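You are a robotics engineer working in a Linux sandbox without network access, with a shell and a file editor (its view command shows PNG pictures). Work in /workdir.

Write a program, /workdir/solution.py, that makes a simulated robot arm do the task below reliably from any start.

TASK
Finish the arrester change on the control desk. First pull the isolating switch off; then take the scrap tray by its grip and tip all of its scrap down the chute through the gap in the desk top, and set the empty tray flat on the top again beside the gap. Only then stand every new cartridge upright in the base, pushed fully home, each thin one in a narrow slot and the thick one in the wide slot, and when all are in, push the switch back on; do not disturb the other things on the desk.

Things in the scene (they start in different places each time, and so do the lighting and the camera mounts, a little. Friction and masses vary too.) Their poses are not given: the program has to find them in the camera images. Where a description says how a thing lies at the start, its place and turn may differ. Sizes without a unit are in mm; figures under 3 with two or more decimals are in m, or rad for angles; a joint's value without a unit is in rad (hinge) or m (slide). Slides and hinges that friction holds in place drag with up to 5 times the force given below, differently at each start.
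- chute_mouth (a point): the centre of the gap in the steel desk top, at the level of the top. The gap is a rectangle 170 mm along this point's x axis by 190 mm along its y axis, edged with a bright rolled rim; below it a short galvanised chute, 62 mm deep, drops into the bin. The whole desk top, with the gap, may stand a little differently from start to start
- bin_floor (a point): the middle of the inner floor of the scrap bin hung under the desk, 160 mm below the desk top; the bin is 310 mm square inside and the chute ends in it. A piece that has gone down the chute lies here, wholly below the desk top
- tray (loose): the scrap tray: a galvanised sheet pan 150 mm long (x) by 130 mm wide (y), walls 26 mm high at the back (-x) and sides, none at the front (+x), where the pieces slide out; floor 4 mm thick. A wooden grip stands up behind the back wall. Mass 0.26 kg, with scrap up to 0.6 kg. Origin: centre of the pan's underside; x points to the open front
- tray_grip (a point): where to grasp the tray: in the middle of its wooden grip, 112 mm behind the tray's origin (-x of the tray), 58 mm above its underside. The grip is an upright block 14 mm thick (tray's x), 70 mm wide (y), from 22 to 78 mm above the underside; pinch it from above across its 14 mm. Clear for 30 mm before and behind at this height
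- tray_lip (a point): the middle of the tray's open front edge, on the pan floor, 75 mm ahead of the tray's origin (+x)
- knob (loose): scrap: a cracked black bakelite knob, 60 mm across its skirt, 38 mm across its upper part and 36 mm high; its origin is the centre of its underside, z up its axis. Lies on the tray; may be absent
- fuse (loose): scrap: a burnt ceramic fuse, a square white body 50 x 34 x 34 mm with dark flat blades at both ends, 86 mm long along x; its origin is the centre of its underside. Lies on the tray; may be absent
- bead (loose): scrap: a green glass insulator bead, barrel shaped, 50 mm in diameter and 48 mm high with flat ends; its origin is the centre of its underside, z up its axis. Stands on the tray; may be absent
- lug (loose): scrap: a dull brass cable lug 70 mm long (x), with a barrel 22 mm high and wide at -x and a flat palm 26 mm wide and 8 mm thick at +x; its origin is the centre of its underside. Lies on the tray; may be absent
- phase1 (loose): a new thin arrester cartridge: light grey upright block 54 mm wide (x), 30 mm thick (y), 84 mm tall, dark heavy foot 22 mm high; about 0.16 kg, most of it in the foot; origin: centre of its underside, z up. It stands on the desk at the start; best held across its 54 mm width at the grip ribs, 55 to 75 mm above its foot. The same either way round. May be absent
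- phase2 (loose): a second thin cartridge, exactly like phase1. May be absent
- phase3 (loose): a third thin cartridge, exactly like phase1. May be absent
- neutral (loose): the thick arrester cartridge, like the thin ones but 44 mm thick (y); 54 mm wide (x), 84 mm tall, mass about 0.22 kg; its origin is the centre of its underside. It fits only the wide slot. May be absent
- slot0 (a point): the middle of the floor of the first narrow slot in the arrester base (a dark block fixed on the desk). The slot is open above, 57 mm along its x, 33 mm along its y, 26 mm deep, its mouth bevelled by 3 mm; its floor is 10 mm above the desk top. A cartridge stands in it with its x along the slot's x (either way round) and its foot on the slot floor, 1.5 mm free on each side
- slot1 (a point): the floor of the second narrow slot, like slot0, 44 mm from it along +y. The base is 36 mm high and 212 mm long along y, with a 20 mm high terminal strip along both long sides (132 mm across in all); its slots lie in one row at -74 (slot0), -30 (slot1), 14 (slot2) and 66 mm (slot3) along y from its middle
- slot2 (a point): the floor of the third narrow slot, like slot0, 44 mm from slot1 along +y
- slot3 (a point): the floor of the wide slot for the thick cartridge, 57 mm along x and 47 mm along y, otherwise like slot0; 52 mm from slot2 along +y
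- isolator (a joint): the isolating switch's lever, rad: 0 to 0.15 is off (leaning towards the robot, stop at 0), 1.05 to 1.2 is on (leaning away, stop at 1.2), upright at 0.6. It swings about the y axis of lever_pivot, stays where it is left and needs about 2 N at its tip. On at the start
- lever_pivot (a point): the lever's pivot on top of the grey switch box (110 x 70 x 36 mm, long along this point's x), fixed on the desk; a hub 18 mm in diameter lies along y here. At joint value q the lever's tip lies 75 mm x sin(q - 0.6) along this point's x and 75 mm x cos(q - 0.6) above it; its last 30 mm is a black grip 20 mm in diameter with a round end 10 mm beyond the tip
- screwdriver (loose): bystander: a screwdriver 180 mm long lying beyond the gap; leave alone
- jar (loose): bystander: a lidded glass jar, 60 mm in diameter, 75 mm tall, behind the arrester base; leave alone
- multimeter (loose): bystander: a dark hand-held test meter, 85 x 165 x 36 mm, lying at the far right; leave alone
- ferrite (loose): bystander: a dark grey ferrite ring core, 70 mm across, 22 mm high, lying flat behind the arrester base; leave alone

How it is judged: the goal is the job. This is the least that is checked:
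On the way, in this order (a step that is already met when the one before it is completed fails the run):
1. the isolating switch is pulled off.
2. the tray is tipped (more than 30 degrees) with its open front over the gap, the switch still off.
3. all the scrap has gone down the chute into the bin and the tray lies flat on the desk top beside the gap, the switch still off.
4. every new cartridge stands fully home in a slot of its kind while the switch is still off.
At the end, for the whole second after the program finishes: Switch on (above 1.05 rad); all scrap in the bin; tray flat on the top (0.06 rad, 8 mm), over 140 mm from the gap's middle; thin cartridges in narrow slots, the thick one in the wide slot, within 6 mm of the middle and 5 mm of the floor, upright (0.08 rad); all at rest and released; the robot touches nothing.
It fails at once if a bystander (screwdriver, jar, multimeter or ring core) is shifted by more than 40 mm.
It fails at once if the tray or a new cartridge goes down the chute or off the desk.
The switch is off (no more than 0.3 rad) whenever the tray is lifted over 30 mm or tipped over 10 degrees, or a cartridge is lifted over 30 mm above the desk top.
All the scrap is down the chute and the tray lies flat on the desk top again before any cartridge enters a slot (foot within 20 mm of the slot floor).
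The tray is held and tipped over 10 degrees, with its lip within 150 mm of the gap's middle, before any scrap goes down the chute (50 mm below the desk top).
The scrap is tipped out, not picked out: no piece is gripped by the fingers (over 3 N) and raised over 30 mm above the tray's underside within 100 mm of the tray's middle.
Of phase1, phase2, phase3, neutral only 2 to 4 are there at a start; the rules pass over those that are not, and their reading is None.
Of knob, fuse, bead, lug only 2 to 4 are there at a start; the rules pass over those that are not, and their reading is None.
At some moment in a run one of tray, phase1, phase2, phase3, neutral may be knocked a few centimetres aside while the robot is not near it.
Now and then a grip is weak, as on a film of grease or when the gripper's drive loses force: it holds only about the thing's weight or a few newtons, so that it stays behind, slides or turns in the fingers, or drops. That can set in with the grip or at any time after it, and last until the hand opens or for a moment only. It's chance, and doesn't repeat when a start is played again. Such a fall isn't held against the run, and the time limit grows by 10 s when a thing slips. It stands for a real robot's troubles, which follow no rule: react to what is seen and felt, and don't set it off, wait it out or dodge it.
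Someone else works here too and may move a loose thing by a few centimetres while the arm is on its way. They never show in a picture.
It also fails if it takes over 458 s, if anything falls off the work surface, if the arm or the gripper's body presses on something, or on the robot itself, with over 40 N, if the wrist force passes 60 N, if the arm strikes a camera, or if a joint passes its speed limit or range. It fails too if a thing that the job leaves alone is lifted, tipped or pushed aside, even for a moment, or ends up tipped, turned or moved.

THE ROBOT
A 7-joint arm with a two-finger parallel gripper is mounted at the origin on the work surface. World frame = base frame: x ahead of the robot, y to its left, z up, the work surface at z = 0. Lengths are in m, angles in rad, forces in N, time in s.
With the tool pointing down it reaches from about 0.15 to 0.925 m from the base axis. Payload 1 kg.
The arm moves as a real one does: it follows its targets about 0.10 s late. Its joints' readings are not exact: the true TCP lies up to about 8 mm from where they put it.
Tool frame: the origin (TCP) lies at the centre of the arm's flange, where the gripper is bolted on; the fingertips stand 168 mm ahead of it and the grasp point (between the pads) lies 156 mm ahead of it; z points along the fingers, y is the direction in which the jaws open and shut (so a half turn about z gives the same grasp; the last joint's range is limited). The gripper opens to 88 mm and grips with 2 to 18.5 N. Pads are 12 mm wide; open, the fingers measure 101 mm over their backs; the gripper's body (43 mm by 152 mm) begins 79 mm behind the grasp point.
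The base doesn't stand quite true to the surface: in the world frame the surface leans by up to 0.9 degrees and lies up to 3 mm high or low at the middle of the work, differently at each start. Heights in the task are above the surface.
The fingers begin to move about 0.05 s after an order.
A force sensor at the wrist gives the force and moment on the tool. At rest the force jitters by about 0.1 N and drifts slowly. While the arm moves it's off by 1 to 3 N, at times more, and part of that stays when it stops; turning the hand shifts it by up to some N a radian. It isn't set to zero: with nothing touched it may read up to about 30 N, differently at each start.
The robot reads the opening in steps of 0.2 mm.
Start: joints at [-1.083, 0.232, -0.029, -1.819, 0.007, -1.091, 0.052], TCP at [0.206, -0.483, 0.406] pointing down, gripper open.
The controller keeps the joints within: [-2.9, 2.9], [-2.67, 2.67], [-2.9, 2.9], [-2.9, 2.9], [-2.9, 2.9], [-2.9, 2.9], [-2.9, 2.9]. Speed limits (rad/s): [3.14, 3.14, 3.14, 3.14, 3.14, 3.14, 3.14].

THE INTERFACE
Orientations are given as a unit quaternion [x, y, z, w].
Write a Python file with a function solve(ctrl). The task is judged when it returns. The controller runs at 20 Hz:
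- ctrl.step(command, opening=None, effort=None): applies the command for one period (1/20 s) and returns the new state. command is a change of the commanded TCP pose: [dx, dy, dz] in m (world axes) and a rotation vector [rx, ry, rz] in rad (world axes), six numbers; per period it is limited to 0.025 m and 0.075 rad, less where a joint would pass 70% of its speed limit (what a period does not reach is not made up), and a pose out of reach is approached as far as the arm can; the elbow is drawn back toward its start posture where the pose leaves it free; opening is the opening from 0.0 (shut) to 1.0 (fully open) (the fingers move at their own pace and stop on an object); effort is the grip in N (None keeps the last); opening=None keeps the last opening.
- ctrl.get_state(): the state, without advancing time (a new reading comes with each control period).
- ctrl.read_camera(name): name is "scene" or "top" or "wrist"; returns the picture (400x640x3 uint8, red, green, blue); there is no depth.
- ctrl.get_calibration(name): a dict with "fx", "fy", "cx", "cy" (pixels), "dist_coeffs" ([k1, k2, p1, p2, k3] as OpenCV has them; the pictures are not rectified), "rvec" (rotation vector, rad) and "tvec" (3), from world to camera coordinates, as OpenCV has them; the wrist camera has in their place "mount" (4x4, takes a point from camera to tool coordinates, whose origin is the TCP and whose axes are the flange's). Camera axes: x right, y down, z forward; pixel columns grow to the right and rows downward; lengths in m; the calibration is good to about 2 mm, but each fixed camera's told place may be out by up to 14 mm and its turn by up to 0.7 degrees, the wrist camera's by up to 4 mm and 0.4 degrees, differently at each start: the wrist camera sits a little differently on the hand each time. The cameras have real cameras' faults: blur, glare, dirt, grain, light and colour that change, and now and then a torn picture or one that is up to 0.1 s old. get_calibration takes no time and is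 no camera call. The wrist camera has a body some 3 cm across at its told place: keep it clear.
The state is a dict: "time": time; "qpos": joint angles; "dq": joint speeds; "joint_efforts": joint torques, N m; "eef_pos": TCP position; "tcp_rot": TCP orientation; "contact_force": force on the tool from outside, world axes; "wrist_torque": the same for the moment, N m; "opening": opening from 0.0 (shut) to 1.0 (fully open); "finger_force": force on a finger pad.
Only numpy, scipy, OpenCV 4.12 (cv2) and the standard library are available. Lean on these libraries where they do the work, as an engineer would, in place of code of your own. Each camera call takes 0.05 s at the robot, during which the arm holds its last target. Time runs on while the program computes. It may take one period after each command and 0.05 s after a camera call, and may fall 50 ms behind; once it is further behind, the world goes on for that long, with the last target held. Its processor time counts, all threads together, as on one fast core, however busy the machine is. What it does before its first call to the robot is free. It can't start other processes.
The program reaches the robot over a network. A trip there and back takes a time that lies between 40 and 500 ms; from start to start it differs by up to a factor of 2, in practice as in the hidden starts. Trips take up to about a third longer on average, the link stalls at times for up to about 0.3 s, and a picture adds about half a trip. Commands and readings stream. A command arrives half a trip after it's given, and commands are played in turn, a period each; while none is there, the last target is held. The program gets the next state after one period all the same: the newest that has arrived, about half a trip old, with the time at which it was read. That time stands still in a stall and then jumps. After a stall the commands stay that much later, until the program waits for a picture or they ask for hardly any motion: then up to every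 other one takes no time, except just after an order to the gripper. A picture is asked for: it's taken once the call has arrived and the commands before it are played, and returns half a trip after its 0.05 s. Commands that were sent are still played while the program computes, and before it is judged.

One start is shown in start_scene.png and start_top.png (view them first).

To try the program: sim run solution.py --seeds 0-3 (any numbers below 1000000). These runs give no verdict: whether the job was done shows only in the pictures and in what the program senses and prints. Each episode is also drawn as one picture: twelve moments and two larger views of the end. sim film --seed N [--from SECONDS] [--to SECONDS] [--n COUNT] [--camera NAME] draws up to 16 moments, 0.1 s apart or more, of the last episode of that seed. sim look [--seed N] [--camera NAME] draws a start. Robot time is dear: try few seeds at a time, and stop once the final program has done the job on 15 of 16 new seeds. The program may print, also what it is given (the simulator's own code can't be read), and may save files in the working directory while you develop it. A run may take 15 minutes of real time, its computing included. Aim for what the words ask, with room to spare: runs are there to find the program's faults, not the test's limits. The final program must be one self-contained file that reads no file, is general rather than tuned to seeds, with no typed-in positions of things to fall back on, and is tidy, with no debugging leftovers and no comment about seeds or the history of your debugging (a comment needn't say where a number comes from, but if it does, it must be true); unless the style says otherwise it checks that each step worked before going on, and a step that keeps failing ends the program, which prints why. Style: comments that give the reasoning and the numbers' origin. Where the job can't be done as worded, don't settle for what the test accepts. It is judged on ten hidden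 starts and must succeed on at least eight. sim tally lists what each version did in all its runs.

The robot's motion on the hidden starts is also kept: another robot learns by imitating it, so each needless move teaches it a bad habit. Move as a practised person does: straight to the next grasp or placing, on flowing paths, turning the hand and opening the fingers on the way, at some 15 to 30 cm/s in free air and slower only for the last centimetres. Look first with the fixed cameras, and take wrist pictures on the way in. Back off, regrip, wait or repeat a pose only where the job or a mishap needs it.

```bash
cd /workdir; ls -la; sim --help; nproc; python3 --version
```

View /workdir/start_scene.png

View /workdir/start_top.png

```text
total 608
drwxr-xr-x  3 agent agent   4096 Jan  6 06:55 .
drwxr-xr-x 23 root  root    4096 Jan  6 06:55 ..
drwxr-xr-x  2 agent agent   4096 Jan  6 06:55 pics
-rw-r--r--  1 agent agent 277001 Jan  1  1970 start_scene.png
-rw-r--r--  1 agent agent 329012 Jan  1  1970 start_top.png
usage: sim [-h] {run,look,film,tally} ...

positional arguments:
  {run,look,film,tally}

options:
  -h, --help            show this help message and exit
4
Python 3.13.15
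```

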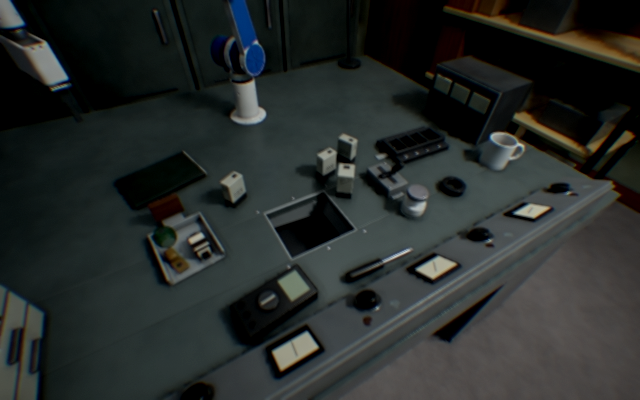

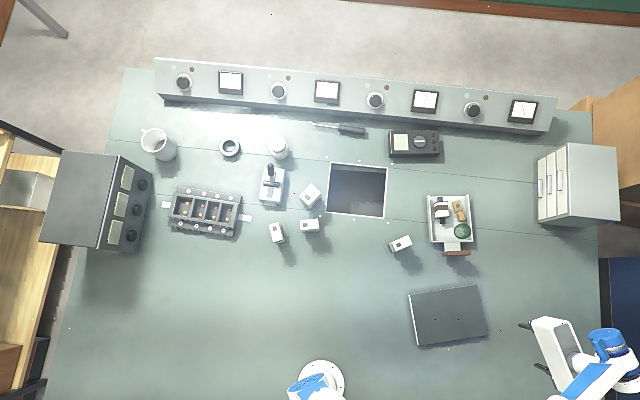

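```bash
cd /workdir; ls pics; for c in run look film tally; do sim $c --help; done; python3 -c "import cv2, scipy, numpy; print(cv2.__version__, scipy.__version__, numpy.__version__)"; pip list 2>/dev/null; free -g
```

```text
usage: sim run [-h] [--seeds SEEDS] [--film] program

positional arguments:
  program

options:
  -h, --help     show this help message and exit
  --seeds SEEDS
  --film
usage: sim look [-h] [--seed SEED] [--camera CAMERA]

options:
  -h, --help       show this help message and exit
  --seed SEED
  --camera CAMERA
usage: sim film [-h] [--seed SEED] [--from START] [--to STOP] [--n N]
                [--camera CAMERA]

options:
  -h, --help       show this help message and exit
  --seed SEED
  --from START
  --to STOP
  --n N
  --camera CAMERA
usage: sim tally [-h] [program]

positional arguments:
  program

options:
  -h, --help  show this help message and exit
4.12.0 1.16.1 2.3.5
               total        used        free      shared  buff/cache   available
Mem:               7           0           7           0           0           7
Swap:              0           0           0
```

```bash
cd /workdir; time sim look --seed 0; sim look --seed 1 --camera top; sim look --seed 1 --camera wrist; ls pics
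```

```text
picture: /workdir/pics/look_1.png
picture: /workdir/pics/look_2.png
picture: /workdir/pics/look_3.png
look_1.png
look_2.png
look_3.png

real	0m11.777s
user	0m0.077s
sys	0m0.008s
```

View /workdir/pics/look_1.png

View /workdir/pics/look_2.png

View /workdir/pics/look_3.png

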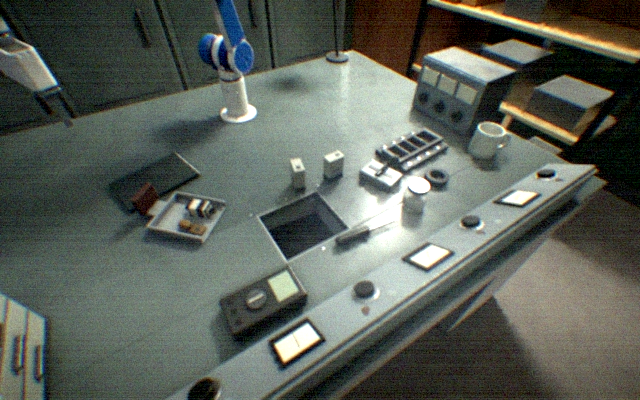

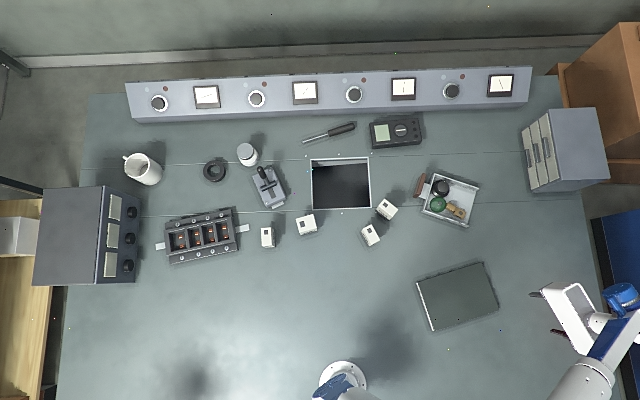

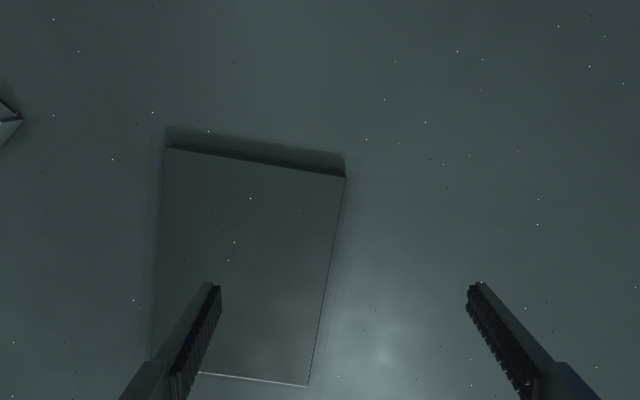

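```bash
cd /workdir; mkdir -p data dev; cat > dev/grab.py <<'E'
import numpy as np, pickle, os, time
def solve(ctrl):
    s=ctrl.get_state()
    d={'state':s,'cal':{n:ctrl.get_calibration(n) for n in ('scene','top','wrist')},'img':{}}
    for n in ('top','scene','wrist'):
        d['img'][n]=[]
        for k in range(3 if n!='wrist' else 1):
            d['img'][n].append(ctrl.read_camera(n)); print(n, ctrl.get_state()['time'])
    key='%d'%(time.time()*1000)
    pickle.dump(d,open('/workdir/data/start_%s.pkl'%key,'wb'))
    print(key); print(s); print(d['cal'])
    print([m for m in dir(ctrl) if not m.startswith('_')])
E
time sim run dev/grab.py --seeds 0-1; ls data
```

```text
seed 0: ran (4.08 s)
  peaks (forces smoothed over 0.04 s; joint_speed as a share of its limit): {'wrist_N': 0.01, 'joint_speed': 0.0}
  printed:
    top 0.2667
    top 0.65
    top 1.0667
    scene 1.45
    scene 1.85
    scene 2.2417
    wrist 2.6417
    1799218632677
    {'time': 0.0, 'qpos': array([-1.08351282,  0.23216012, -0.02859483, -1.8203099 ,  0.00759373,
           -1.0909663 ,  0.05213212]), 'dq': array([-0.00356843, -0.00148225, -0.00292672,  0.00020263,  0.00221925,
            0.00490742,  0.00031454]), 'joint_efforts': array([ -0.06733714, -10.98955797,  -0.38368923,   5.83278174,
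            -0.22393732,   0.02250552,   0.01312957]), 'eef_pos': array([ 0.20626516, -0.48257397,  0.40528276]), 'tcp_rot': array([ 8.34541848e-01, -5.50943864e-01, -7.11941336e-04, -5.06488445e-04]), 'contact_force': array([ 2.94707834,  5.50145438, -9.20454872]), 'wrist_torque': array([ 0.17047398, -0.01548223,  0.0433467 ]), 'finger_force': 0.0, 'opening': 0.9997957330912391}
    {'scene': {'fx': 291.7277777777778, 'fy': 291.7277777777778, 'cx': 318.5, 'cy': 200.09444444444443, 'dist_coeffs': array([0., 0., 0., 0., 0.]), 'rvec': array([ 2.11793735,  1.16253011, -0.45980917]), 'tvec': array([-0.31731172, -0.32505084,  1.17014891])}, 'top': {'fx': 359.50000000000006, 'fy': 359.11111111111114, 'cx': 327.5388888888889, 'cy': 200.0, 'dist_coeffs': array([-5.457e-02,  6.415e-02,  2.800e-04, -1.000e-05, -2.073e-02]), 'rvec': array([ 2.10135587, -2.13031239,  0.20142201]), 'tvec': array([0.02092615, 0.54758983, 1.02301026])}, 'wrist': {'fx': 446.04, 'fy': 446.04, 'cx': 319.77, 'cy': 202.8, 'dist_coeffs': array([0.1076, 0.    , 0.    , 0.    , 0.    ]), 'mount': array([[ 1.38710058e-03, -9.55646509e-01, -2.94512862e-01,
             7.94245640e-02],
           [ 9.99998953e-01,  1.20408533e-03,  8.02746565e-04,
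            -1.05795292e-02],
           [-4.12523336e-04, -2.94513667e-01,  9.55647179e-01,
             1.95715684e-02],
           [ 0.00000000e+00,  0.00000000e+00,  0.00000000e+00,
             1.00000000e+00]])}}
    ['Unreachable', 'get_calibration', 'get_state', 'read_camera', 'step']
seed 1: ran (4.84 s)
  peaks (forces smoothed over 0.04 s; joint_speed as a share of its limit): {'wrist_N': 0.01, 'joint_speed': 0.0}
  printed:
    top 0.35
    top 0.7667
    top 1.3833
    scene 1.9
    scene 2.3667
    scene 2.8667
    wrist 3.4
    1799218635867
    {'time': 0.0, 'qpos': array([-1.08350659,  0.23218155, -0.0286413 , -1.81945768,  0.00758777,
           -1.09081722,  0.05209134]), 'dq': array([-0.00281546, -0.00029284,  0.00384634,  0.00304227,  0.00187644,
            0.00267712,  0.0019914 ]), 'joint_efforts': array([  0.10654154, -11.01965429,  -0.28251729,   6.62258752,
            -0.19831058,   0.02489473,   0.01286207]), 'eef_pos': array([ 0.2063831 , -0.48285057,  0.40561901]), 'tcp_rot': array([ 8.34544910e-01, -5.50939782e-01, -2.92862335e-04, -2.52278761e-04]), 'contact_force': array([ 0.77427175, -5.3607927 , -2.37664974]), 'wrist_torque': array([ 0.01469453, -0.00763025,  0.00425782]), 'finger_force': 0.0, 'opening': 0.9997957330912391}
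    {'scene': {'fx': 291.7277777777778, 'fy': 291.7277777777778, 'cx': 318.5, 'cy': 200.09444444444443, 'dist_coeffs': array([0., 0., 0., 0., 0.]), 'rvec': array([ 2.09997004,  1.10555811, -0.47554703]), 'tvec': array([-0.34066353, -0.3161009 ,  1.15534936])}, 'top': {'fx': 359.50000000000006, 'fy': 359.11111111111114, 'cx': 327.5388888888889, 'cy': 200.0, 'dist_coeffs': array([-5.457e-02,  6.415e-02,  2.800e-04, -1.000e-05, -2.073e-02]), 'rvec': array([ 2.07101734, -2.16062146,  0.19436734]), 'tvec': array([0.06041082, 0.53171388, 1.04186865])}, 'wrist': {'fx': 446.04, 'fy': 446.04, 'cx': 319.77, 'cy': 202.8, 'dist_coeffs': array([0.1076, 0.    , 0.    , 0.    , 0.    ]), 'mount': array([[ 1.38710058e-03, -9.55646509e-01, -2.94512862e-01,
             7.94243070e-02],
           [ 9.99998953e-01,  1.20408533e-03,  8.02746565e-04,
            -1.05776052e-02],
           [-4.12523336e-04, -2.94513667e-01,  9.55647179e-01,
             1.95727884e-02],
           [ 0.00000000e+00,  0.00000000e+00,  0.00000000e+00,
             1.00000000e+00]])}}
    ['Unreachable', 'get_calibration', 'get_state', 'read_camera', 'step']
2 run
start_1799218632677.pkl
start_1799218635867.pkl

real	0m19.301s
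user	0m0.076s
sys	0m0.036s
```

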